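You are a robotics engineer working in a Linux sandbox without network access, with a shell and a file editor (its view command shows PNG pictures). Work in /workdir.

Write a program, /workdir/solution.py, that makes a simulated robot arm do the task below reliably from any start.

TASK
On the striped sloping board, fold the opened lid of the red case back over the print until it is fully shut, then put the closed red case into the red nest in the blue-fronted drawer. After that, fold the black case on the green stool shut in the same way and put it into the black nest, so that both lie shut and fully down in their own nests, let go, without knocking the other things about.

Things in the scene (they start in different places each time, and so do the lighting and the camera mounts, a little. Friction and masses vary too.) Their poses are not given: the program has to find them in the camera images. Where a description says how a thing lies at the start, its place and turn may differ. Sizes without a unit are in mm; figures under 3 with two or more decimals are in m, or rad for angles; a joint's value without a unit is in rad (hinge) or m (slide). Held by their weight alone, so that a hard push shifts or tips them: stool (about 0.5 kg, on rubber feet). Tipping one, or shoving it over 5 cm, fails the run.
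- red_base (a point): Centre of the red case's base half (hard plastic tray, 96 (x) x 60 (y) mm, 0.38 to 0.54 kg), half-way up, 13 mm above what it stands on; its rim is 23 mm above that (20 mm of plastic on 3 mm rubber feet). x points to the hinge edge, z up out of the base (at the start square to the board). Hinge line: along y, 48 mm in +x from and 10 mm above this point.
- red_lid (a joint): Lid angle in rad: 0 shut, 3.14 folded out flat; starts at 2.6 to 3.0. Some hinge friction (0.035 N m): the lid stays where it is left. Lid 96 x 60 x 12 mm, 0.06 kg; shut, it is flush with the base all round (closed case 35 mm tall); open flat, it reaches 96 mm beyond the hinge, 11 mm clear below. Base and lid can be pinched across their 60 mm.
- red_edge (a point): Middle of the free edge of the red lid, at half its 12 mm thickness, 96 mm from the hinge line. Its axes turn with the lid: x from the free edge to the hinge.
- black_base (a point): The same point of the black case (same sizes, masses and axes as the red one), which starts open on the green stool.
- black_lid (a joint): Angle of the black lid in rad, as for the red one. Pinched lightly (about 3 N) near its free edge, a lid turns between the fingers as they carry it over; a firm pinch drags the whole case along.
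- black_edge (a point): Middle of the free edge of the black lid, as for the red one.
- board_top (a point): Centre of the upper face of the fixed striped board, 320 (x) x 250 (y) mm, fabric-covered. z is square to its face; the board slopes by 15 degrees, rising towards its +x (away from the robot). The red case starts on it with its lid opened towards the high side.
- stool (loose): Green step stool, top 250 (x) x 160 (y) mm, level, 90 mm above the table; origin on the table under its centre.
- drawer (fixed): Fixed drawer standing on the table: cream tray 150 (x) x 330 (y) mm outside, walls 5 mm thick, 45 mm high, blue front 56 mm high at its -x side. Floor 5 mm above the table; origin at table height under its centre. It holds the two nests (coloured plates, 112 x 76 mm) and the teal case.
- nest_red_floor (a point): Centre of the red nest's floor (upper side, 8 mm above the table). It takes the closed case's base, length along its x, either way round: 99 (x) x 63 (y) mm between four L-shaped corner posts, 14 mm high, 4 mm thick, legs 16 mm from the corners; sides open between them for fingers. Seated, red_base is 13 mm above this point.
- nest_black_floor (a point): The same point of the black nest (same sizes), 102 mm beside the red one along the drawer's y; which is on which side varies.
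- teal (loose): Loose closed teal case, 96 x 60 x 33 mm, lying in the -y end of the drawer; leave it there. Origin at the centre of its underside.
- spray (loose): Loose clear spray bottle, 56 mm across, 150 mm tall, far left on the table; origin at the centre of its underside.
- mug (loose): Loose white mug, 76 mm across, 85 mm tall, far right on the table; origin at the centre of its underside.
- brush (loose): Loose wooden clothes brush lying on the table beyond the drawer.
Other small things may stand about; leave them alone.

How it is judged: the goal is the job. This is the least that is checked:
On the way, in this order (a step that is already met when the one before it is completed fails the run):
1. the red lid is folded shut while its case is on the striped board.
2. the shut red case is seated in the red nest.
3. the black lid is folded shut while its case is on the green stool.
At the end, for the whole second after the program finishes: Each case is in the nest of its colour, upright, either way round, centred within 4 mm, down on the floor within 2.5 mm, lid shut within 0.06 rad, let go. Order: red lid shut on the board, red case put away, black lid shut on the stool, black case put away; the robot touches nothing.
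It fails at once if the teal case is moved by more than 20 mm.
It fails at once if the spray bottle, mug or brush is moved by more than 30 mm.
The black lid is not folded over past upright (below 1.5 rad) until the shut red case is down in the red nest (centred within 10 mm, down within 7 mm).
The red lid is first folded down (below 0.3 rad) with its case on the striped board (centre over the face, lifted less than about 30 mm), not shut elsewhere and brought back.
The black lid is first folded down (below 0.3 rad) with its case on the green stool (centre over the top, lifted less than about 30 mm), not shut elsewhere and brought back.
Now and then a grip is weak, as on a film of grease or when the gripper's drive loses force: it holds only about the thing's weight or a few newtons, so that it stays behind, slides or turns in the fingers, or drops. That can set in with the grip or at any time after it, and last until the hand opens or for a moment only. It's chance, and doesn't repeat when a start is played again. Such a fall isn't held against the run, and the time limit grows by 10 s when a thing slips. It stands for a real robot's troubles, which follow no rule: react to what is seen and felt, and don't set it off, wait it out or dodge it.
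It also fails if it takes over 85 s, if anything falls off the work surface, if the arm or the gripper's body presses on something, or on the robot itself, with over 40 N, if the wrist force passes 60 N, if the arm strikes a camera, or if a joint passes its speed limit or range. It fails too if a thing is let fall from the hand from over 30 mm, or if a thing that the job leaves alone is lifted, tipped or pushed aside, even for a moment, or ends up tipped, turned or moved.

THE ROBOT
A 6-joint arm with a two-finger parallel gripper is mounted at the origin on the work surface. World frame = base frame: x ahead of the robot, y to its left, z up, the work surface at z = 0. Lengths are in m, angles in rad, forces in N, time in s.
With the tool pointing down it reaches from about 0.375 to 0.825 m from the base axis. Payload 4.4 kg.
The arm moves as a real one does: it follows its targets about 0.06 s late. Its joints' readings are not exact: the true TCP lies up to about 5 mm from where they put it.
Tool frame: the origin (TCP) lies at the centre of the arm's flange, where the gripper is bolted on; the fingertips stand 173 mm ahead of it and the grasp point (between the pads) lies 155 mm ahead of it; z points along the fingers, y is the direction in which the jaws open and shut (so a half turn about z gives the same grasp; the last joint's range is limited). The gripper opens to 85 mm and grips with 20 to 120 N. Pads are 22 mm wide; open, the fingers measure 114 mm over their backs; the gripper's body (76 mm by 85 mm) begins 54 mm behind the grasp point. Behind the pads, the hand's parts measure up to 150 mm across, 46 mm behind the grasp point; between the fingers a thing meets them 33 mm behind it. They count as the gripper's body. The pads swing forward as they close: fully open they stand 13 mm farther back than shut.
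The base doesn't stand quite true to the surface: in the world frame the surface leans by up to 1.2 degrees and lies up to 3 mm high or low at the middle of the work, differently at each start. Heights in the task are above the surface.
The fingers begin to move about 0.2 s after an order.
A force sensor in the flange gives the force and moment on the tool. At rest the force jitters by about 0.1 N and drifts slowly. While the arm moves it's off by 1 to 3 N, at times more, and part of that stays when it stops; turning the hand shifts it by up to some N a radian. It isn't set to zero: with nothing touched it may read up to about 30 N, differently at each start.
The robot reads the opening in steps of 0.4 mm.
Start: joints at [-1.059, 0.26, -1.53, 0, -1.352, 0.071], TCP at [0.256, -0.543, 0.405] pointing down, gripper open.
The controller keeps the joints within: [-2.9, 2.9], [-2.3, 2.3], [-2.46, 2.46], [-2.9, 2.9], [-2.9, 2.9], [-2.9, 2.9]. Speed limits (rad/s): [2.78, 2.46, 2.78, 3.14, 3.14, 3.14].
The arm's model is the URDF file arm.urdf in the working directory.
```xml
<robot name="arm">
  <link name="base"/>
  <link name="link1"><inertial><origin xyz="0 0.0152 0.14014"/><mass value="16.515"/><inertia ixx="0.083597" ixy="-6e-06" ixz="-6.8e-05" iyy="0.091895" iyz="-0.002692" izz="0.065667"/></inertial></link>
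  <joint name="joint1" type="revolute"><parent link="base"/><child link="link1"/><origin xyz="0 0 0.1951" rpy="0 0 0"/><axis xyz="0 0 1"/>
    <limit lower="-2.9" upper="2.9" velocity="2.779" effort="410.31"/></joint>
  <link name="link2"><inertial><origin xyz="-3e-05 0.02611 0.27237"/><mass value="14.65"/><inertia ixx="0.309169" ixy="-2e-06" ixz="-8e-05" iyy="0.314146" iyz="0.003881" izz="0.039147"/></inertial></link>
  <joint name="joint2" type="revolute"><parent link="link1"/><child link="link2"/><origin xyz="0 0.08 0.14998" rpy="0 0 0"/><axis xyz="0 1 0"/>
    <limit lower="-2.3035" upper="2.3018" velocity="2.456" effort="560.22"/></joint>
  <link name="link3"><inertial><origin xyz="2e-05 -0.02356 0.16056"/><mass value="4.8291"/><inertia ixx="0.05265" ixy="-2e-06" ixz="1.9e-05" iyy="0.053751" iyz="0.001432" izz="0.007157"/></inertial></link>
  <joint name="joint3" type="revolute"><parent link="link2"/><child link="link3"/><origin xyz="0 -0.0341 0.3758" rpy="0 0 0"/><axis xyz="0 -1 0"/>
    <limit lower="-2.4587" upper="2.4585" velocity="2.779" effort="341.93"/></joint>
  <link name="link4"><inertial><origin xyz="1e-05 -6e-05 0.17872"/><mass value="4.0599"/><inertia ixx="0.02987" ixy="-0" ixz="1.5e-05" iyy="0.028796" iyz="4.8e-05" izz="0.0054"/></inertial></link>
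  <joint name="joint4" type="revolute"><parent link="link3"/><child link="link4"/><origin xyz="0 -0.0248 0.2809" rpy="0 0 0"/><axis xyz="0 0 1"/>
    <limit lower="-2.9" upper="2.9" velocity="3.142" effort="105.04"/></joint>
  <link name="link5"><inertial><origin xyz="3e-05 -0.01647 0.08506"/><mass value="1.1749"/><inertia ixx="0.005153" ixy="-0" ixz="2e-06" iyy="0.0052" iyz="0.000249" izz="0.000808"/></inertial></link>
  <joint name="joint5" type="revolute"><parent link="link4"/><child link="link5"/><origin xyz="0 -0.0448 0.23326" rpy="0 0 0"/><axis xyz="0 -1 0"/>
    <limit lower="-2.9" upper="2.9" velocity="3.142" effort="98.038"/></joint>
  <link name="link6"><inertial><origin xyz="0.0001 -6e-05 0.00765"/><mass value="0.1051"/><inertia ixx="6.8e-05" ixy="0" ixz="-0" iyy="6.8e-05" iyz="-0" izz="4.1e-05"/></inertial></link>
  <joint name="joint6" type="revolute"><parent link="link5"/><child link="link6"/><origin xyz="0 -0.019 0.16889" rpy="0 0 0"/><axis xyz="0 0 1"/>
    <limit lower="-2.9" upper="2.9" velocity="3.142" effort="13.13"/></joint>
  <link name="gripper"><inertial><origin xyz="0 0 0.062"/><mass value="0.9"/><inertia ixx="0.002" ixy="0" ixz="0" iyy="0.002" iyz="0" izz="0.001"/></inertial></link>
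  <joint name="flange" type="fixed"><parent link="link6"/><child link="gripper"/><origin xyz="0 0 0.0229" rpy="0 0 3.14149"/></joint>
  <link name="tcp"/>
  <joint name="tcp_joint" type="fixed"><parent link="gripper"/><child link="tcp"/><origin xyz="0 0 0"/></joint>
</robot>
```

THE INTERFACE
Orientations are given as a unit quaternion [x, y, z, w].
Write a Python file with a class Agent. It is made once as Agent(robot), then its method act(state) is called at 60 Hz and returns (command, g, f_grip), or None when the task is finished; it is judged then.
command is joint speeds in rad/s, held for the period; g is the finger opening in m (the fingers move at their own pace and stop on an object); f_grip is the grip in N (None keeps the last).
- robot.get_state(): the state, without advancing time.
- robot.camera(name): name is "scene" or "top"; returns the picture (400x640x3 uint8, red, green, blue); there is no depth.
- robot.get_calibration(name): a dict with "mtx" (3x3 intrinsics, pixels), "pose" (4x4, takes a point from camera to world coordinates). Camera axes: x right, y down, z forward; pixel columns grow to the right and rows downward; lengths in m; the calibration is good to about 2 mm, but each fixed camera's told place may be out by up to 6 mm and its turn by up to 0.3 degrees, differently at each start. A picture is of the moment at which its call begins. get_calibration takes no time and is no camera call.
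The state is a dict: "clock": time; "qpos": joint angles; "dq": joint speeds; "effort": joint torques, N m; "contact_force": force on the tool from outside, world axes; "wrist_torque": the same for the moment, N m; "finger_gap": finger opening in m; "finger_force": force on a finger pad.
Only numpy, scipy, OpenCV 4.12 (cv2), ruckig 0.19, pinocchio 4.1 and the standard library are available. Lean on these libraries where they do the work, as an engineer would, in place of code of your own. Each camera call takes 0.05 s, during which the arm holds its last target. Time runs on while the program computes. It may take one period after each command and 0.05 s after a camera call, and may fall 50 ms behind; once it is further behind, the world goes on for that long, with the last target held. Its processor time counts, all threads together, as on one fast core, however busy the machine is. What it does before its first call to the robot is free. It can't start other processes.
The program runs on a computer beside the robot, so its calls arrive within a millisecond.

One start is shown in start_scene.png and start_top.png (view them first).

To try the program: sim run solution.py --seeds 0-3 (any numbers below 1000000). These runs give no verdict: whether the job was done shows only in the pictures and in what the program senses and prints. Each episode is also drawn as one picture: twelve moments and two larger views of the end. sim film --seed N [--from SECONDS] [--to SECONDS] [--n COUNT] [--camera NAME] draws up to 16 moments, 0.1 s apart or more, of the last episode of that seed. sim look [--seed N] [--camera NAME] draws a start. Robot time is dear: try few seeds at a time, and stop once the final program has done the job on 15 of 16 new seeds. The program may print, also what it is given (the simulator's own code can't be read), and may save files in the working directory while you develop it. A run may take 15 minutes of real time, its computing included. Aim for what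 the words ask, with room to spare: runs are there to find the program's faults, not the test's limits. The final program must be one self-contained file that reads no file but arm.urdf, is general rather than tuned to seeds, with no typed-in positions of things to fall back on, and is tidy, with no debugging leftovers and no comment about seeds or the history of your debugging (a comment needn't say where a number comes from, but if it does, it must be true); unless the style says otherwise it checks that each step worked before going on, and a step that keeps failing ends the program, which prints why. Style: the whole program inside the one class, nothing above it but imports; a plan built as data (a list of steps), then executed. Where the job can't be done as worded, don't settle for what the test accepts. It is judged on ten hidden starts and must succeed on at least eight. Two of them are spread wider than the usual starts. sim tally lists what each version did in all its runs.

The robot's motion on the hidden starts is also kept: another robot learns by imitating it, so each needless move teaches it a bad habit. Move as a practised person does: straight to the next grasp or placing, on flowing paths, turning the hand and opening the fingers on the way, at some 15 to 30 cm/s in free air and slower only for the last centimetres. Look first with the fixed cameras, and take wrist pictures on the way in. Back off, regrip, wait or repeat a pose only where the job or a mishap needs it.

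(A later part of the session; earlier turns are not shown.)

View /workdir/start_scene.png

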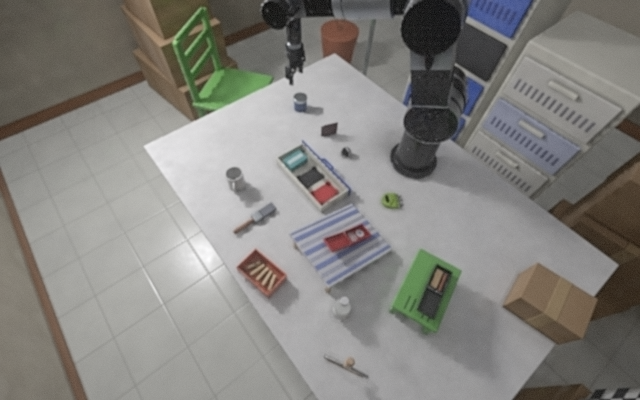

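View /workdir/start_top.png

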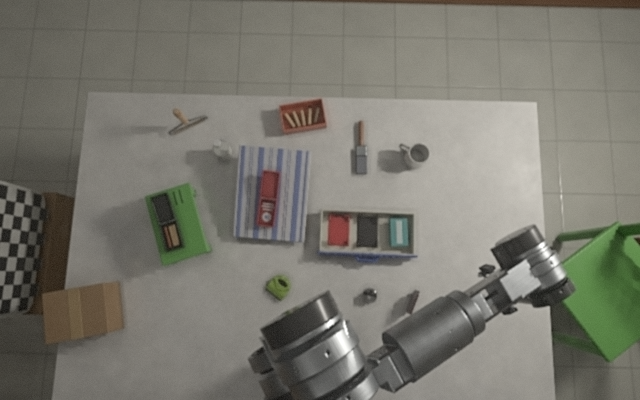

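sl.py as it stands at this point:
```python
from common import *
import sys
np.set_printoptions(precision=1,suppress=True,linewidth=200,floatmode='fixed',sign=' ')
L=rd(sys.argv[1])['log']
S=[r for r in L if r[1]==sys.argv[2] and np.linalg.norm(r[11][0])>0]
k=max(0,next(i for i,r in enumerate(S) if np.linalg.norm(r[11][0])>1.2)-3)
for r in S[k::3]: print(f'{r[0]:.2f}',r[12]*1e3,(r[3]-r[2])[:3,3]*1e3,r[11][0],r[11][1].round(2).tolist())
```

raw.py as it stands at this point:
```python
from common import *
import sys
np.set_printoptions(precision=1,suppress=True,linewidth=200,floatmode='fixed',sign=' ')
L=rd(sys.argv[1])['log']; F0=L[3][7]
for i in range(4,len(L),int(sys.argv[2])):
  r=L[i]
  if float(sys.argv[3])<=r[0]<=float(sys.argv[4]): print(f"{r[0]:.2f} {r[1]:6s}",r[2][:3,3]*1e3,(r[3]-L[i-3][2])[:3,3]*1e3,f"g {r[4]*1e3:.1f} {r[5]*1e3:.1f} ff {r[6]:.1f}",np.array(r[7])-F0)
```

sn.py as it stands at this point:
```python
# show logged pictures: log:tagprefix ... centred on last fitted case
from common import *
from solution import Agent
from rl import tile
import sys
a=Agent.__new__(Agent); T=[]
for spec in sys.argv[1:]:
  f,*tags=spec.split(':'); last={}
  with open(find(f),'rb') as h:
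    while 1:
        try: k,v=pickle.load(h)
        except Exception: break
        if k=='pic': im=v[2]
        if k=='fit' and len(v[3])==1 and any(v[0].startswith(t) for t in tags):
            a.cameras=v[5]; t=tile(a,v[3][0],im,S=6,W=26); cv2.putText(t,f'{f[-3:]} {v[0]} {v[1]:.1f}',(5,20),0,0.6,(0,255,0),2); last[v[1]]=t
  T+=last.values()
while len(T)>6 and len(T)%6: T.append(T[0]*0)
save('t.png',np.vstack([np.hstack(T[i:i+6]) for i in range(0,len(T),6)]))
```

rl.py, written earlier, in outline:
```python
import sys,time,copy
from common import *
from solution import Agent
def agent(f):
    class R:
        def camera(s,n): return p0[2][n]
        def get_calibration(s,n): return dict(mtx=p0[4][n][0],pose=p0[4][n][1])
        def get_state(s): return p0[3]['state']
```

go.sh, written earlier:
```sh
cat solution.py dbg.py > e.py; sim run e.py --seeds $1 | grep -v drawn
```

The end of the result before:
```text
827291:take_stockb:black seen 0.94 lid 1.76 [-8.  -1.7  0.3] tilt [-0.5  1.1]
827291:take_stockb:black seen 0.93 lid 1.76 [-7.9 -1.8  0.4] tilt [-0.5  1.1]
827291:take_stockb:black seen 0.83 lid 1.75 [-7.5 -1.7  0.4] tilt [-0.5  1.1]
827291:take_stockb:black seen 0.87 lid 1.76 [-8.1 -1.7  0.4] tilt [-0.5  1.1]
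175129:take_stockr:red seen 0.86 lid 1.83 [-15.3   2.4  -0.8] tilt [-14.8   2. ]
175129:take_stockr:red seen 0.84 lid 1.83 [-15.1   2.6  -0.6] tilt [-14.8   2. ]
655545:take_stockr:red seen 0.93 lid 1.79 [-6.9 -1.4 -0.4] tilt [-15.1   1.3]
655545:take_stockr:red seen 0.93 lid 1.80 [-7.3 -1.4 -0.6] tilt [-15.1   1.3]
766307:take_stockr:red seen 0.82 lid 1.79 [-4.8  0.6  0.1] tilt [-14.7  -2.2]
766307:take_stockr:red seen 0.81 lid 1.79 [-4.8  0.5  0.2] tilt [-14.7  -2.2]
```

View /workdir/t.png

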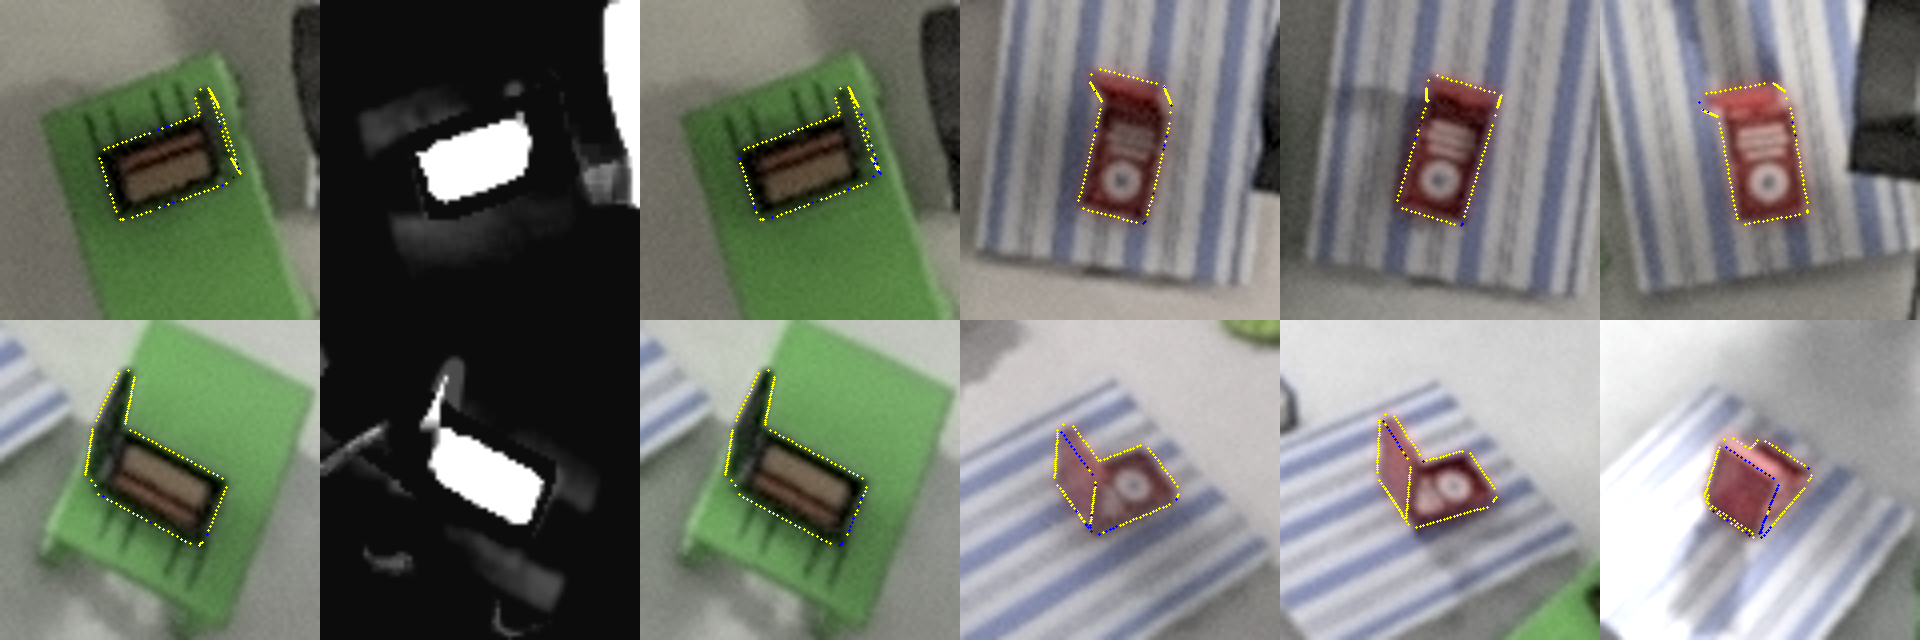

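```bash
cd /workdir && sh go.sh 202-204 | grep -v "r pk"
```

```text
seed 202: ran (81.86 s, 0.44 s of it while the program computed)
  peaks (forces smoothed over 0.04 s; joint_speed as a share of its limit): {'wrist_N': 48.5, 'joint_speed': 0.45}
  printed:
    logs/1799224137295377981.pkl
      [21.8-24.1] foldb pk 9 lean 0.00/0.00 offset [0. 0. 0.] ff [2.4 5.3 6.1] -> None
      [24.1-25.8] pressb pk 29 rise 3.8 -> None
      [25.8-26.8] graspb pk 9 seen 0.84 lid -0.031 held [ 0.1  1.2 22. ] -> None
      [26.8-30.3] carryb pk 21 seen 0.85 lid 0.000 held [-10.3   1.7  22.1] -> None
      [30.3-46.5] seatb pk 57 end [12.8 19.6 25.5] -> the case was not felt to reach the nest's floor
    46.5 s, seat black: the case was not felt to reach the nest's floor
      [46.5-48.9] take_stockb pk 3 seen 0.58 lid 0.026 in nest [18.3 22.2 11.9] tilt [-0.  0.] -> None
      [48.9-52.4] pressb pk 10 rise -73.4 -> None
      [52.4-54.4] graspb pk 17 seen 0.58 lid 0.000 -> a finger came down on something
    54.4 s, grasp black: a finger came down on something
      [54.4-57.1] take_stockb pk 5 seen 0.60 lid 0.012 in nest [19.1 23.5 14.1] tilt [-0.  0.] -> None
      [57.1-60.8] pressb pk 9 rise -74.7 -> None
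      [60.8-62.1] graspb pk 12 seen 0.60 lid 0.000 -> a finger came down on something
    62.1 s, grasp black: a finger came down on something
      [62.1-64.5] take_stockb pk 3 seen 0.56 lid 0.014 in nest [19.1 22.9 13. ] tilt [-0.  0.] -> None
      [64.5-68.0] pressb pk 9 rise -73.1 -> None
      [68.0-70.0] graspb pk 20 seen 0.56 lid 0.000 -> a finger came down on something
    70.0 s, grasp black: a finger came down on something
      [70.0-72.8] take_stockb pk 6 seen 0.56 lid 0.014 in nest [18.7 22.9 12.6] tilt [-0.  0.] -> None
      [72.8-76.4] pressb pk 11 rise -75.2 -> None
      [76.4-77.7] graspb pk 13 seen 0.56 lid 0.000 -> a finger came down on something
    77.7 s, grasp black: a finger came down on something
      [77.7-80.5] take_stockb pk 2 seen 0.61 lid 0.017 in nest [17.7 22.8 11.4] tilt [-0.  0.] -> None
    Stopped: the black case keeps failing, lastly in 'grasp': a finger came down on something.
seed 203: ran (49.43 s, 1.4 s of it while the program computed)
  peaks (forces smoothed over 0.04 s; joint_speed as a share of its limit): {'wrist_N': 22.35, 'joint_speed': 0.5}
  printed:
    logs/1799224137245621023.pkl
      [21.6-23.5] foldb pk 8 lean 0.00/0.00 offset [ 0.2 -4.4  0.1] ff [0.  3.1 5.3] -> the lid slipped out of the pinch
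    23.5 s, fold black: the lid slipped out of the pinch
      [23.5-25.7] take_stockb pk 5 seen 0.84 lid 1.714 in nest [-28.1 584.   82.7] tilt [0. 0.] -> None
      [32.3-33.9] foldb pk 12 lean 0.00/0.00 offset [ 0.2 -4.4  0.1] ff [3.5 5.3 6.3] -> None
      [33.9-35.6] pressb pk 29 rise 8.3 -> None
      [35.6-39.7] pinchb pk 14 seen 0.84 lid 0.000 held [ 3.8 -0.1 22.1] -> None
      [39.7-42.8] carryb pk 8 seen 0.74 lid 0.000 held [-2.1 -4.7 22.3] -> None
      [42.8-47.0] seatb pk 10 end [-1.7  0.2  3.3] -> None
      [48.0-48.0] checkb pk 2 seen 0.88 lid -0.003 in nest [-1.1 -0.4  1. ] tilt [0. 0.] -> None
    Both cases lie shut in their nests.
seed 204: ran (35.79 s, 0.54 s of it while the program computed)
  peaks (forces smoothed over 0.04 s; joint_speed as a share of its limit): {'wrist_N': 20.92, 'joint_speed': 0.46}
  printed:
    logs/1799224137444640724.pkl
      [21.1-23.7] foldb pk 9 lean 0.00/0.00 offset [ 0.2 -0.7 -0. ] ff [3.6 5.3 6.3] -> None
      [23.7-25.2] pressb pk 23 rise 5.8 -> None
      [25.2-26.2] graspb pk 7 seen 0.83 lid -0.041 held [ 0.1 -0.5 22. ] -> None
      [26.2-29.7] carryb pk 19 seen 0.77 lid 0.000 held [-0.3 -0.  22. ] -> None
      [29.7-33.4] seatb pk 21 end [-3.6  0.7  1.5] -> None
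      [34.4-34.4] checkb pk 0 seen 0.93 lid 0.041 in nest [ 1.  -0.1  0.5] tilt [-0. -0.] -> None
    Both cases lie shut in their nests.
3 run
```

```bash
cd /workdir && python sl.py 377981 seatb | awk 'NR%3==0'; python raw.py 621023 4 21.4 23.5; python sn.py 377981:carryb:take
```

View /workdir/t.png

```text
31.66 [  6.8   7.2  18.2] [ 0.4  0.1  1.3] [ 6.5 -0.2 -2.8] [-0.0, -1.02, 0.05]
31.81 [  7.4   6.0  16.4] [-0.2  0.5  0.8] [ 6.4  0.1 -3.5] [0.02, -1.09, 0.05]
31.96 [  7.8   4.8  14.6] [-0.4 -0.4  1.1] [ 1.9  1.7 -1.9] [0.33, -0.22, 0.12]
32.11 [  7.8   5.0  12.9] [-0.3 -1.0  1.0] [-2.1  0.0  1.7] [0.02, 0.41, 0.07]
32.26 [  7.4   5.0  11.3] [ 0.1 -1.1  1.6] [-7.6  0.3  4.8] [0.16, 1.3, 0.13]
32.41 [ 6.8  5.3  9.5] [ 0.7 -1.7  2.6] [-11.3   5.5   8.9] [1.05, 1.8, 0.34]
32.56 [ 6.1  5.8  8.0] [ 1.4 -2.3  3.4] [-21.8   5.3  17.3] [1.13, 3.31, 0.4]
32.71 [ 4.7  4.6  8.4] [ 2.5 -1.4  2.5] [ 5.2  6.6  8.8] [1.14, -1.26, 0.32]
32.86 [ 5.0  3.5  8.0] [ 1.8 -1.3  2.9] [  5.3   7.0  11.9] [1.21, -1.36, 0.32]
33.01 [ 4.9  3.1  8.0] [ 2.4 -1.9  3.1] [-6.0 14.2 11.5] [2.56, 0.77, 0.65]
33.16 [ 4.9  3.6  8.3] [ 2.5 -2.5  2.8] [-3.0  9.8 11.7] [1.73, 0.22, 0.45]
33.31 [ 4.9  4.1  8.7] [ 2.6 -3.1  2.5] [-3.3 11.2  9.8] [1.95, 0.3, 0.51]
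33.46 [ 4.3  4.7  8.7] [ 3.1 -3.6  2.6] [ 2.2  6.6  7.7] [1.1, -0.62, 0.3]
33.61 [ 3.4  5.2  8.2] [ 3.9 -4.0  3.3] [ 8.1  5.1  6.5] [0.87, -1.69, 0.26]
33.76 [ 3.5  5.4  7.8] [ 3.8 -3.8  3.3] [-4.1 -4.4 14.8] [-0.98, 0.23, -0.05]
33.91 [ 4.0  5.6  8.5] [ 3.4 -4.0  2.5] [ 3.3 -0.9 11.4] [-0.33, -1.06, -0.04]
34.06 [ 4.5  4.7  8.9] [ 2.9 -3.2  2.7] [ 2.9  0.6  2.2] [0.05, -0.58, 0.07]
34.21 [ 4.9  3.5  8.7] [ 2.5 -2.0  3.0] [-1.0  0.4  7.0] [0.02, -0.05, 0.02]
34.36 [ 5.3  2.3  8.9] [ 1.9 -1.3  2.4] [  0.3   8.5  11.8] [1.48, -0.51, 0.36]
34.51 [ 5.6  1.9  9.4] [ 1.7 -1.3  1.9] [  0.6  10.1   9.8] [1.83, -0.43, 0.43]
34.66 [ 5.6  2.5  9.6] [ 1.7 -1.9  1.8] [ 0.5  8.8  9.3] [1.57, -0.37, 0.38]
34.81 [ 4.9  3.0  9.5] [ 2.3 -2.4  1.9] [ 6.9  5.1  7.2] [0.89, -1.53, 0.26]
34.96 [ 5.4  3.5  9.2] [ 1.9 -2.9  2.3] [ 2.9  5.3  9.9] [0.87, -0.88, 0.22]
35.11 [ 5.0  3.7  9.9] [ 2.4 -2.7  1.6] [-5.9 -2.0 10.4] [-0.45, 0.71, -0.09]
35.26 [ 5.3  3.6  9.8] [ 2.1 -2.6  2.1] [ 2.1  1.5  2.8] [0.2, -0.41, 0.06]
35.41 [ 5.6  3.1  8.9] [ 1.8 -2.0  2.9] [-2.7 -3.8  3.8] [-0.83, 0.46, -0.18]
35.56 [ 5.0  1.7  8.9] [ 1.8 -1.0  2.4] [ 11.5   5.8   9.5] [1.0, -2.53, 0.33]
35.71 [ 5.6  0.5  8.7] [ 1.0 -0.3  2.3] [  8.6   9.9  15.8] [1.76, -2.22, 0.48]
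35.86 [ 6.1 -0.7  9.2] [ 0.5  0.2  1.9] [  6.9  11.8  15.8] [2.08, -1.92, 0.51]
36.01 [ 6.7 -1.8  9.9] [ 0.0  0.4  1.4] [  4.9   9.1  14.2] [1.61, -1.38, 0.4]
36.16 [ 7.2 -3.0 10.4] [-0.2  0.4  1.4] [ 4.5  6.8  9.5] [1.17, -1.11, 0.28]
36.31 [ 6.7 -4.2 10.4] [ 0.4  0.4  1.5] [ 7.5  5.8  7.4] [1.05, -1.61, 0.28]
36.46 [ 7.2 -5.3 10.0] [-0.3  0.4  1.9] [ 3.5  6.3  9.7] [1.09, -0.94, 0.25]
36.61 [ 7.6 -6.5 10.5] [-0.4  0.5  1.4] [  4.3   8.7  10.2] [1.6, -1.12, 0.35]
36.76 [ 8.0 -7.3 11.0] [-0.7  0.5  0.9] [  0.4  10.1  10.0] [1.83, -0.43, 0.41]
36.91 [ 8.0 -6.8 11.3] [-0.7 -0.1  0.7] [ 0.7  7.3  8.6] [1.36, -0.42, 0.31]
37.06 [ 7.4 -6.2 11.3] [-0.2 -0.6  0.9] [ 6.9  4.2  4.2] [0.76, -1.39, 0.18]
37.21 [ 7.9 -5.9 11.0] [-0.4 -0.9  1.1] [-1.5  2.5  7.1] [0.43, 0.08, 0.1]
37.36 [ 7.4 -6.3 11.0] [-0.1 -0.1  0.7] [-0.3 -6.1 14.2] [-1.29, -0.43, -0.24]
37.51 [ 8.0 -7.9 11.8] [-0.9  1.3 -0.0] [  5.1   0.4  11.9] [-0.09, -1.37, 0.05]
37.66 [ 8.5 -9.0 11.5] [-1.3  1.8  0.9] [ 4.8  3.5  1.0] [0.67, -0.87, 0.17]
37.81 [ 8.8 -9.3 10.9] [-1.3  0.4  1.1] [-8.2  9.5 14.4] [1.75, 1.12, 0.41]
37.96 [ 8.2 -8.7 11.6] [-0.8 -0.1  0.2] [-6.5  5.8 16.1] [1.0, 0.65, 0.21]
38.11 [ 8.3 -8.4 11.8] [-1.0 -0.4  0.6] [ 7.4  2.2  2.0] [0.39, -1.35, 0.15]
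38.26 [ 8.6 -8.5 11.1] [-1.2 -0.1  1.3] [-0.9 -3.9  4.0] [-0.76, 0.11, -0.15]
38.41 [ 8.6 -9.4 10.0] [-1.2  0.8  2.3] [-2.0 -2.8  5.0] [-0.59, 0.26, -0.11]
39.38 [ 13.7  13.5  26.0] [-3.5 -2.1  1.7] [ 7.9  4.3  5.8] [0.86, -1.88, 0.05]
39.52 [ 13.6  12.4  25.8] [-3.3 -1.1  1.7] [-11.0  11.0  16.3] [2.21, 1.33, 0.44]
39.67 [ 13.4  12.3  25.5] [-3.1 -1.3  2.1] [  0.6  18.8  11.7] [3.64, -0.64, 0.56]
39.83 [ 13.4  12.9  24.5] [-3.1 -1.8  3.1] [  0.4  18.7  12.6] [3.62, -0.67, 0.55]
39.98 [ 13.2  13.4  25.0] [-3.0 -2.1  2.2] [-6.6  7.4 22.1] [1.61, 0.2, 0.27]
40.12 [ 12.5  14.0  25.2] [-2.4 -2.2  2.3] [ 24.3  15.0   2.3] [2.91, -4.74, 0.21]
40.27 [ 12.9  14.5  24.9] [-2.5 -2.6  2.6] [-4.3  7.2 10.8] [1.54, 0.35, 0.19]
40.42 [ 13.0  15.0  25.0] [-2.8 -2.5  2.1] [ 10.6   7.5   7.9] [1.47, -2.42, 0.04]
40.58 [ 13.1  15.2  25.6] [-2.8 -2.4  1.5] [-1.9  0.4 10.4] [0.18, -0.14, -0.03]
40.73 [ 12.9  15.5  25.8] [-2.4 -2.8  1.8] [-4.6  4.6  1.7] [0.84, 0.81, 0.13]
40.88 [ 13.1  16.0  25.5] [-2.7 -2.9  1.7] [-0.7 -1.0  7.9] [-0.09, -0.25, -0.1]
41.02 [ 13.1  16.4  26.2] [-2.7 -3.2  1.1] [ 0.0  4.0  5.9] [0.78, -0.29, 0.1]
41.17 [ 13.4  16.8  25.9] [-3.0 -2.9  1.3] [-2.8 -1.1  7.0] [-0.25, 0.17, -0.07]
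41.33 [ 12.9  16.8  26.2] [-2.5 -2.9  1.1] [-3.6 -2.7  7.1] [-0.5, 0.37, -0.11]
41.48 [ 13.4  17.3  25.9] [-3.1 -3.2  1.5] [ 10.3   6.6   1.7] [1.23, -2.05, 0.1]
41.62 [ 13.4  17.4  25.5] [-3.0 -2.9  1.8] [-5.0 -3.5  5.8] [-0.64, 0.7, -0.1]
41.77 [ 12.9  16.8  24.9] [-2.5 -2.3  2.4] [-3.8 -3.4  6.1] [-0.64, 0.51, -0.15]
41.92 [ 13.2  17.3  24.9] [-3.0 -2.8  2.0] [ 11.9   9.0   7.6] [1.74, -2.61, 0.13]
42.08 [ 13.4  17.4  25.1] [-3.0 -2.8  1.8] [-4.8  0.9 12.2] [0.26, 0.34, 0.04]
42.23 [ 12.9  16.3  25.8] [-2.7 -1.7  1.1] [-0.2  5.0 11.0] [1.02, -0.46, 0.11]
42.38 [ 13.5  16.2  25.4] [-3.2 -1.9  1.7] [  4.0  15.2   6.7] [2.92, -1.07, 0.38]
42.52 [ 14.0  16.8  24.8] [-3.8 -2.3  1.8] [  1.4   8.2  16.3] [1.71, -1.1, 0.21]
42.67 [ 13.2  17.3  25.5] [-2.9 -2.6  1.1] [-2.7  6.6 13.3] [1.38, -0.16, 0.2]
42.83 [ 12.8  17.8  25.2] [-2.7 -2.8  1.7] [ 20.3  16.3   3.2] [3.09, -4.05, 0.32]
42.98 [ 13.2  18.4  24.8] [-2.9 -3.1  2.0] [-1.6  1.7  8.7] [0.45, -0.13, 0.01]
43.12 [ 13.1  18.4  25.5] [-2.8 -2.9  1.2] [ 3.5  1.3  7.8] [0.4, -1.04, -0.05]
43.27 [ 13.6  18.9  25.0] [-3.3 -3.4  1.8] [ 3.1  2.9  6.0] [0.67, -0.88, 0.02]
43.42 [ 13.2  18.6  25.2] [-2.8 -2.9  1.6] [-5.1 -3.9  8.4] [-0.63, 0.6, -0.11]
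43.58 [ 12.3  17.6  25.1] [-2.1 -2.0  1.7] [ 12.9   7.8   3.9] [1.51, -2.65, 0.05]
43.73 [ 12.8  18.1  24.6] [-2.6 -2.6  2.2] [ 13.0  16.2   4.4] [3.14, -2.71, 0.38]
43.88 [ 13.2  18.6  24.1] [-2.9 -2.9  2.3] [-2.4  3.8 14.1] [0.82, -0.27, 0.07]
44.02 [ 13.2  19.2  24.9] [-2.9 -3.5  1.6] [-2.6  4.8 14.3] [1.07, -0.21, 0.18]
44.17 [ 13.4  19.5  25.2] [-3.0 -3.3  1.5] [-4.1 -2.6  6.4] [-0.43, 0.49, -0.1]
44.33 [ 12.8  19.0  24.7] [-2.4 -2.7  2.0] [-6.6 -4.3  6.7] [-0.75, 0.91, -0.13]
44.48 [ 12.5  18.0  24.3] [-2.4 -1.7  2.0] [ 16.0  11.3   7.0] [2.24, -3.4, 0.13]
44.62 [ 13.0  17.0  24.0] [-2.9 -0.9  2.0] [  1.2  16.9  17.3] [3.38, -1.08, 0.42]
44.77 [ 13.1  17.5  24.7] [-3.0 -1.5  1.2] [  5.2  19.6  19.0] [3.86, -1.96, 0.48]
44.92 [ 13.6  18.1  24.7] [-3.5 -1.9  1.2] [  1.8  15.3  19.7] [3.03, -1.38, 0.41]
45.08 [ 13.7  18.6  25.4] [-3.5 -2.4  0.6] [  1.2  10.3  18.3] [2.1, -1.14, 0.3]
45.23 [ 13.3  19.2  26.0] [-2.9 -2.8  0.8] [-0.5  3.0  4.0] [0.57, -0.16, 0.05]
45.38 [ 13.3  19.7  25.5] [-3.1 -3.0  1.6] [ 13.1  15.3   1.4] [2.92, -2.58, 0.4]
45.52 [ 13.3  20.0  25.2] [-2.9 -3.0  1.8] [-4.5 -1.9  7.2] [-0.26, 0.51, -0.07]
45.67 [ 13.3  20.2  25.4] [-3.1 -2.9  1.3] [ 8.6  7.0  6.5] [1.34, -2.01, 0.11]
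45.83 [ 13.7  20.6  25.2] [-3.4 -3.2  1.5] [-2.9 -2.2  9.3] [-0.33, 0.07, -0.09]
45.98 [ 13.2  20.3  25.9] [-2.8 -2.9  0.8] [-6.0 -3.1  9.6] [-0.5, 0.72, -0.07]
46.12 [ 12.8  19.6  25.5] [-2.5 -2.3  1.6] [ 2.5  6.1  1.9] [1.16, -0.55, 0.11]
46.27 [ 12.8  19.6  25.5] [-2.5 -2.4  1.1] [ 6.2  9.1  1.1] [1.73, -1.22, 0.19]
46.42 [ 12.8  19.6  25.5] [-2.1 -2.4  1.3] [ 34.5  21.6   8.0] [4.15, -6.74, 0.43]
21.41 pinchb [ 499.3  258.9  120.2] [ 0.4  0.0  0.4] g 59.9 68.5 ff 0.0 [ 2.8  2.2  0.0]
21.48 pinchb [ 499.3  258.9  120.2] [ 0.4  0.0  0.4] g 59.9 64.6 ff 0.0 [ 2.6  1.8  0.1]
21.54 pinchb [ 500.1  259.2  120.2] [ 0.5  0.0  0.4] g 59.9 60.4 ff 0.5 [ 4.0  1.5  0.2]
21.61 foldb  [ 500.0  259.2  120.4] [-0.5 -0.3 -0.2] g 59.9 60.0 ff 5.2 [ 5.2  2.6  0.2]
21.68 foldb  [ 500.0  259.4  121.4] [-0.3 -0.3 -0.5] g 59.9 60.0 ff 5.2 [ 3.9  2.0 -0.5]
21.74 foldb  [ 499.8  259.9  123.9] [-0.1 -0.4 -0.7] g 59.9 60.0 ff 5.0 [ 3.7 -0.2 -1.0]
21.81 foldb  [ 499.5  260.9  128.2] [ 0.2 -0.1 -0.9] g 59.9 60.0 ff 4.7 [ 4.3 -0.9 -1.7]
21.88 foldb  [ 498.9  262.7  134.1] [ 0.5  0.3 -0.9] g 59.9 60.0 ff 4.2 [ 4.9 -0.5 -1.7]
21.94 foldb  [ 498.0  265.2  140.7] [ 0.6  0.4 -0.9] g 59.9 60.0 ff 3.9 [ 4.2 -0.3 -1.3]
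22.01 foldb  [ 497.0  268.3  147.3] [ 0.7  0.3 -0.7] g 59.9 60.0 ff 3.7 [ 4.5 -0.8 -1.0]
22.07 foldb  [ 495.8  271.9  153.6] [ 0.8  0.0 -0.4] g 59.9 60.0 ff 3.5 [ 4.6 -1.1 -1.3]
22.14 foldb  [ 494.4  276.0  159.5] [ 0.9 -0.3 -0.3] g 59.9 60.0 ff 3.3 [ 5.1 -0.9  0.1]
22.21 foldb  [ 492.9  280.5  165.1] [ 0.9 -0.6 -0.4] g 59.9 60.0 ff 3.2 [ 5.5 -0.9  0.2]
22.27 foldb  [ 491.3  285.4  170.3] [ 0.9 -0.8 -0.5] g 59.9 60.0 ff 3.0 [ 5.3 -1.3  0.7]
22.34 foldb  [ 489.6  290.7  175.1] [ 0.9 -1.0 -0.7] g 59.9 60.0 ff 2.9 [ 5.4 -2.3  1.8]
22.41 foldb  [ 487.7  296.3  179.4] [ 0.8 -1.2 -0.7] g 59.8 60.0 ff 2.8 [ 5.5 -2.5  2.9]
22.48 foldb  [ 485.7  302.2  183.2] [ 0.9 -1.3 -0.5] g 59.8 60.0 ff 2.5 [ 5.3 -2.0  1.6]
22.54 foldb  [ 483.9  307.7  186.1] [ 0.8 -1.2 -0.4] g 59.8 60.0 ff 2.7 [ 4.8 -1.9  2.6]
22.61 foldb  [ 482.5  312.0  188.1] [ 0.8 -1.0  0.3] g 59.8 60.0 ff 2.9 [ 4.2 -0.7  2.5]
22.68 foldb  [ 481.1  316.4  189.2] [ 0.7 -0.7  0.9] g 59.8 60.0 ff 3.2 [ 3.6 -1.3  4.3]
22.74 foldb  [ 479.2  322.0  190.1] [ 0.8 -0.9  1.1] g 59.8 60.0 ff 3.4 [ 4.4 -2.4  5.5]
22.81 foldb  [ 477.1  328.5  190.7] [ 0.9 -1.3  1.0] g 59.8 60.0 ff 3.6 [ 4.3 -2.3  6.5]
22.88 foldb  [ 474.9  335.0  190.8] [ 0.9 -1.3  0.9] g 59.8 60.0 ff 3.4 [ 3.0 -1.7  5.9]
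22.94 foldb  [ 472.8  341.3  190.3] [ 0.9 -1.2  0.9] g 59.7 60.0 ff 2.9 [ 3.6 -1.0  6.0]
23.01 foldb  [ 470.7  347.7  189.3] [ 0.8 -1.2  0.9] g 59.7 60.0 ff 2.3 [ 3.7  0.3  4.1]
23.07 foldb  [ 468.6  354.0  187.8] [ 0.5 -1.4  0.9] g 59.7 59.6 ff 1.3 [ 5.2  0.5  2.0]
23.14 foldb  [ 466.6  360.3  185.7] [ 0.7 -1.1  0.7] g 59.7 59.6 ff 0.0 [ 3.7  1.4  0.4]
23.21 foldb  [ 464.5  366.5  182.9] [ 0.5 -1.2  0.4] g 59.6 59.6 ff 0.0 [ 2.5  1.5  0.3]
23.27 foldb  [ 462.7  372.1  179.9] [ 0.4 -1.3  0.3] g 59.6 59.6 ff 0.0 [ 3.1  1.9  0.0]
23.34 foldb  [ 461.1  376.8  177.1] [ 0.3 -1.1  0.3] g 59.6 59.6 ff 0.0 [ 2.5  1.6  0.0]
23.41 foldb  [ 459.5  382.0  174.3] [ 0.3 -1.1  0.3] g 59.6 59.6 ff 0.0 [ 3.0  1.8  0.0]
23.48 take_stockb [ 458.5  384.8  172.6] [ 0.5 -1.2  1.0] g 59.6 59.6 ff 0.0 [ 2.7  1.9 -0.0]
```

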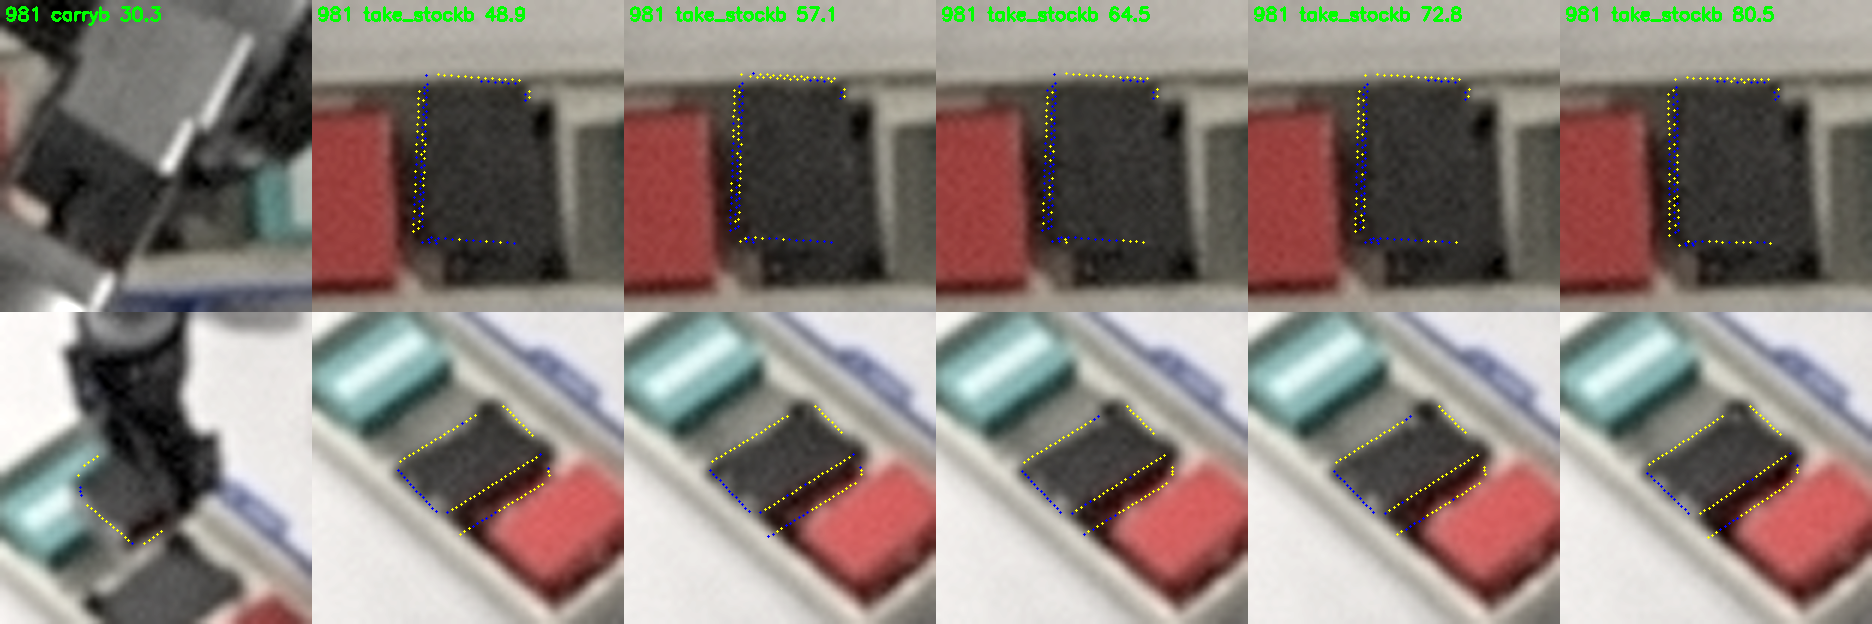

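```bash
cd /workdir && cat > ds.py <<'E'
from rl import *
D=[]
for f in sorted(glob.glob('logs/*.pkl'))[-45:]:
    f=f[-10:-4]
    try: a,o=agent(f)
    except Exception as e: continue
    for col in('red','black'):
        F=[x for x in o.get('fit',[]) if x[0]=='carry'+col[0]]
        if not F or len(o['log'][0])<13: continue
        pc=[p for p in o['pic'] if p[0]=='carry'+col[0]][0]; F=[x for x in F if abs(x[1]-F[0][1])<0.5]
        L=o['log']; I=[i for i,r in enumerate(L) if r[1]=='seat'+col[0]]
        if not I: continue
        j=I[0]
        while j+1<len(L) and L[j+1][1]=='seat'+col[0]: j+=1
        end=L[j][12]; nest=a.nest(col)
        if f in('377981','139209') and col=='black': end=np.array([-0.0155 if f=='377981' else -0.0135,-0.0065,0]); fit=F[-1][3][0]['pose']
        elif end[2]>0.007 or not end.any(): continue
        else:
            hand=L[j-25][2]; w=np.eye(4) if F[0][2][0]['pose'][:3,0]@nest[:3,0]>0 else a.HALF_TURN
            fit=pc[1]@np.linalg.inv(L[j][2])@nest@a.pose(end+[0,0,0.0005])@w
        truth=a.pose(nest[:3,:3]@np.r_[-end[:2]-0.0012,0])@fit
        D.append(dict(f=f,col=col,th=F[0][2][0],im=pc[2],truth=truth,fit=fit,nest=nest,cams=F[0][5],bg=o['pic'][0][2]))
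        print(f,col[0],'expected',(nest[:3,:3].T@(F[0][2][0]['pose']-truth)[:3,3]*1e3)[:2],'fit',(nest[:3,:3].T@(fit-truth)[:3,3]*1e3)[:2],end=' | ' if len(D)%2 else '\n')
pickle.dump(D,open('ds.pkl','wb')); print(len(D))
E
python ds.py
```

```text
415925 b expected [-0.2 -4.7] fit [ 0.1 -2.2] | 963946 r expected [-3.6 -0.6] fit [-0.4 -3.9]
963946 b expected [ 4.5 -2.4] fit [ 1.9 -3.6] | 377776 r expected [-3.4  1.2] fit [-1.5 -0.3]
753170 r expected [-1.5 -1.8] fit [-3.3 -1.9] | 753170 b expected [ 0.5 -4.6] fit [-0.8 -1.9]
818313 r expected [-3.6  1. ] fit [-1.   0.2] | 818313 b expected [-1.2  2. ] fit [-3.  -1.2]
581051 r expected [-4.  -0.2] fit [0.9 2.9] | 581051 b expected [0.7 4.3] fit [2.7 1.4]
885604 r expected [-3.   2.3] fit [0.8 1.8] | 885604 b expected [-1.2  8.1] fit [ 0.1 -0.4]
689600 r expected [ 0.9 -0.7] fit [-0.1 -1.3] | 689600 b expected [ 1.8 -0.1] fit [ 0.4 -2.1]
530262 r expected [-0.7 -2. ] fit [ 2.4 -1.4] | 530262 b expected [-0.  -2.2] fit [-1.6 -1.7]
253118 r expected [-3.5 -1.1] fit [-0.1  0. ] | 253118 b expected [-5.9 -1.3] fit [-6.9 -4. ]
732102 r expected [-5.5  0.4] fit [-1.3  1.3] | 732102 b expected [ 3.9 -0.4] fit [-0.   0.1]
686433 r expected [-3.8 -1.1] fit [-1.7  0.3] | 686433 b expected [4. 2.] fit [-0.1 -1.3]
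580255 r expected [-1.1 -0.7] fit [ 2.5 -1.6] | 580255 b expected [ 0.1 -2.5] fit [-1.6 -1.6]
771491 r expected [-2.7 -1.2] fit [ 0.4 -1. ] | 771491 b expected [ 7.5 -7.5] fit [ 1.5 -1.3]
054805 r expected [-2.4 -0.6] fit [-0.4  1.1] | 054805 b expected [-11.3   8.7] fit [1.1 4.7]
956846 r expected [0.2 2. ] fit [1.8 0.3] | 956846 b expected [-0.4 -1.7] fit [-0.2 -0. ]
594811 r expected [-2.6 -1.3] fit [-0.1  0.7] | 594811 b expected [1.  3.6] fit [-0.  -1.2]
778198 r expected [0.6 0.9] fit [2.  0.4] | 778198 b expected [-0.6 -1.7] fit [-1.6 -1.5]
016954 r expected [-1.2  0.4] fit [1.4 1.8] | 016954 b expected [ 4.7 -1.7] fit [0.5 1.4]
202453 r expected [-3.4 -0.1] fit [-1.9 -0.4] | 202453 b expected [ 3.3 -2. ] fit [0.8 1.4]
476046 r expected [-1.7  1.3] fit [0.4 1. ] | 476046 b expected [1.8 1.9] fit [-0.2 -0.2]
599359 r expected [-3.5 -3.7] fit [-0.6 -2.9] | 599359 b expected [7.2 2.6] fit [2.1 0.7]
930908 r expected [-2.8 -0. ] fit [-0.5 -0.1] | 930908 b expected [ 0.2 -1.1] fit [-3.7 -0.4]
314539 r expected [-3.5  0.3] fit [-1.   0.6] | 314539 b expected [-2.7  3.1] fit [-4.2  1.4]
352485 r expected [-8.7 -3.5] fit [-1.4 -2.5] | 352485 b expected [6.8 2.8] fit [ 0.6 -0.2]
466918 r expected [-3.9 -0.1] fit [-2.6 -0.8] | 466918 b expected [-16.4  -2. ] fit [-0.1  1.2]
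916395 r expected [ 9.3 -2.5] fit [ 2.2 -0.5] | 916395 b expected [ 2.7 -4.7] fit [ 0.3 -2.5]
784062 r expected [-5.5 -0.4] fit [-4.7 -1. ] | 784062 b expected [9.3 7.3] fit [1.2 1.8]
830204 r expected [-2.3 -0.4] fit [-0.2 -0.1] | 830204 b expected [-1.5 -0.8] fit [0.5 0.8]
400518 r expected [-2.1 -0.9] fit [ 2.1 -0.4] | 400518 b expected [0.8 0.5] fit [ 2.1 -0.1]
994302 r expected [-2.   0.6] fit [0.9 1.5] | 994302 b expected [-3.9 -1.7] fit [1.2 2.4]
139209 r expected [-4.3  0.4] fit [-2.2 -1.1] | 139209 b expected [-3.9 -5.7] fit [-12.3  -5.3]
827291 r expected [-4.9  0.7] fit [-0.6  0.1] | 995964 r expected [-2.7  0.8] fit [-0.2  0.7]
995964 b expected [-1.5  3.4] fit [-5.1  1.8] | 621023 r expected [-4.4  0.8] fit [-2.3  0.2]
621023 b expected [ 7.2 -5.4] fit [-0.5  1.4] | 377981 r expected [-4.5 -0.4] fit [ 2.  -1.4]
377981 b expected [-3.9 -4.8] fit [-14.3  -5.3] | 640724 r expected [-2.4 -0. ] fit [-0.5  0.6]
640724 b expected [-1.6  3.4] fit [-2.4  1.9] | 71
```

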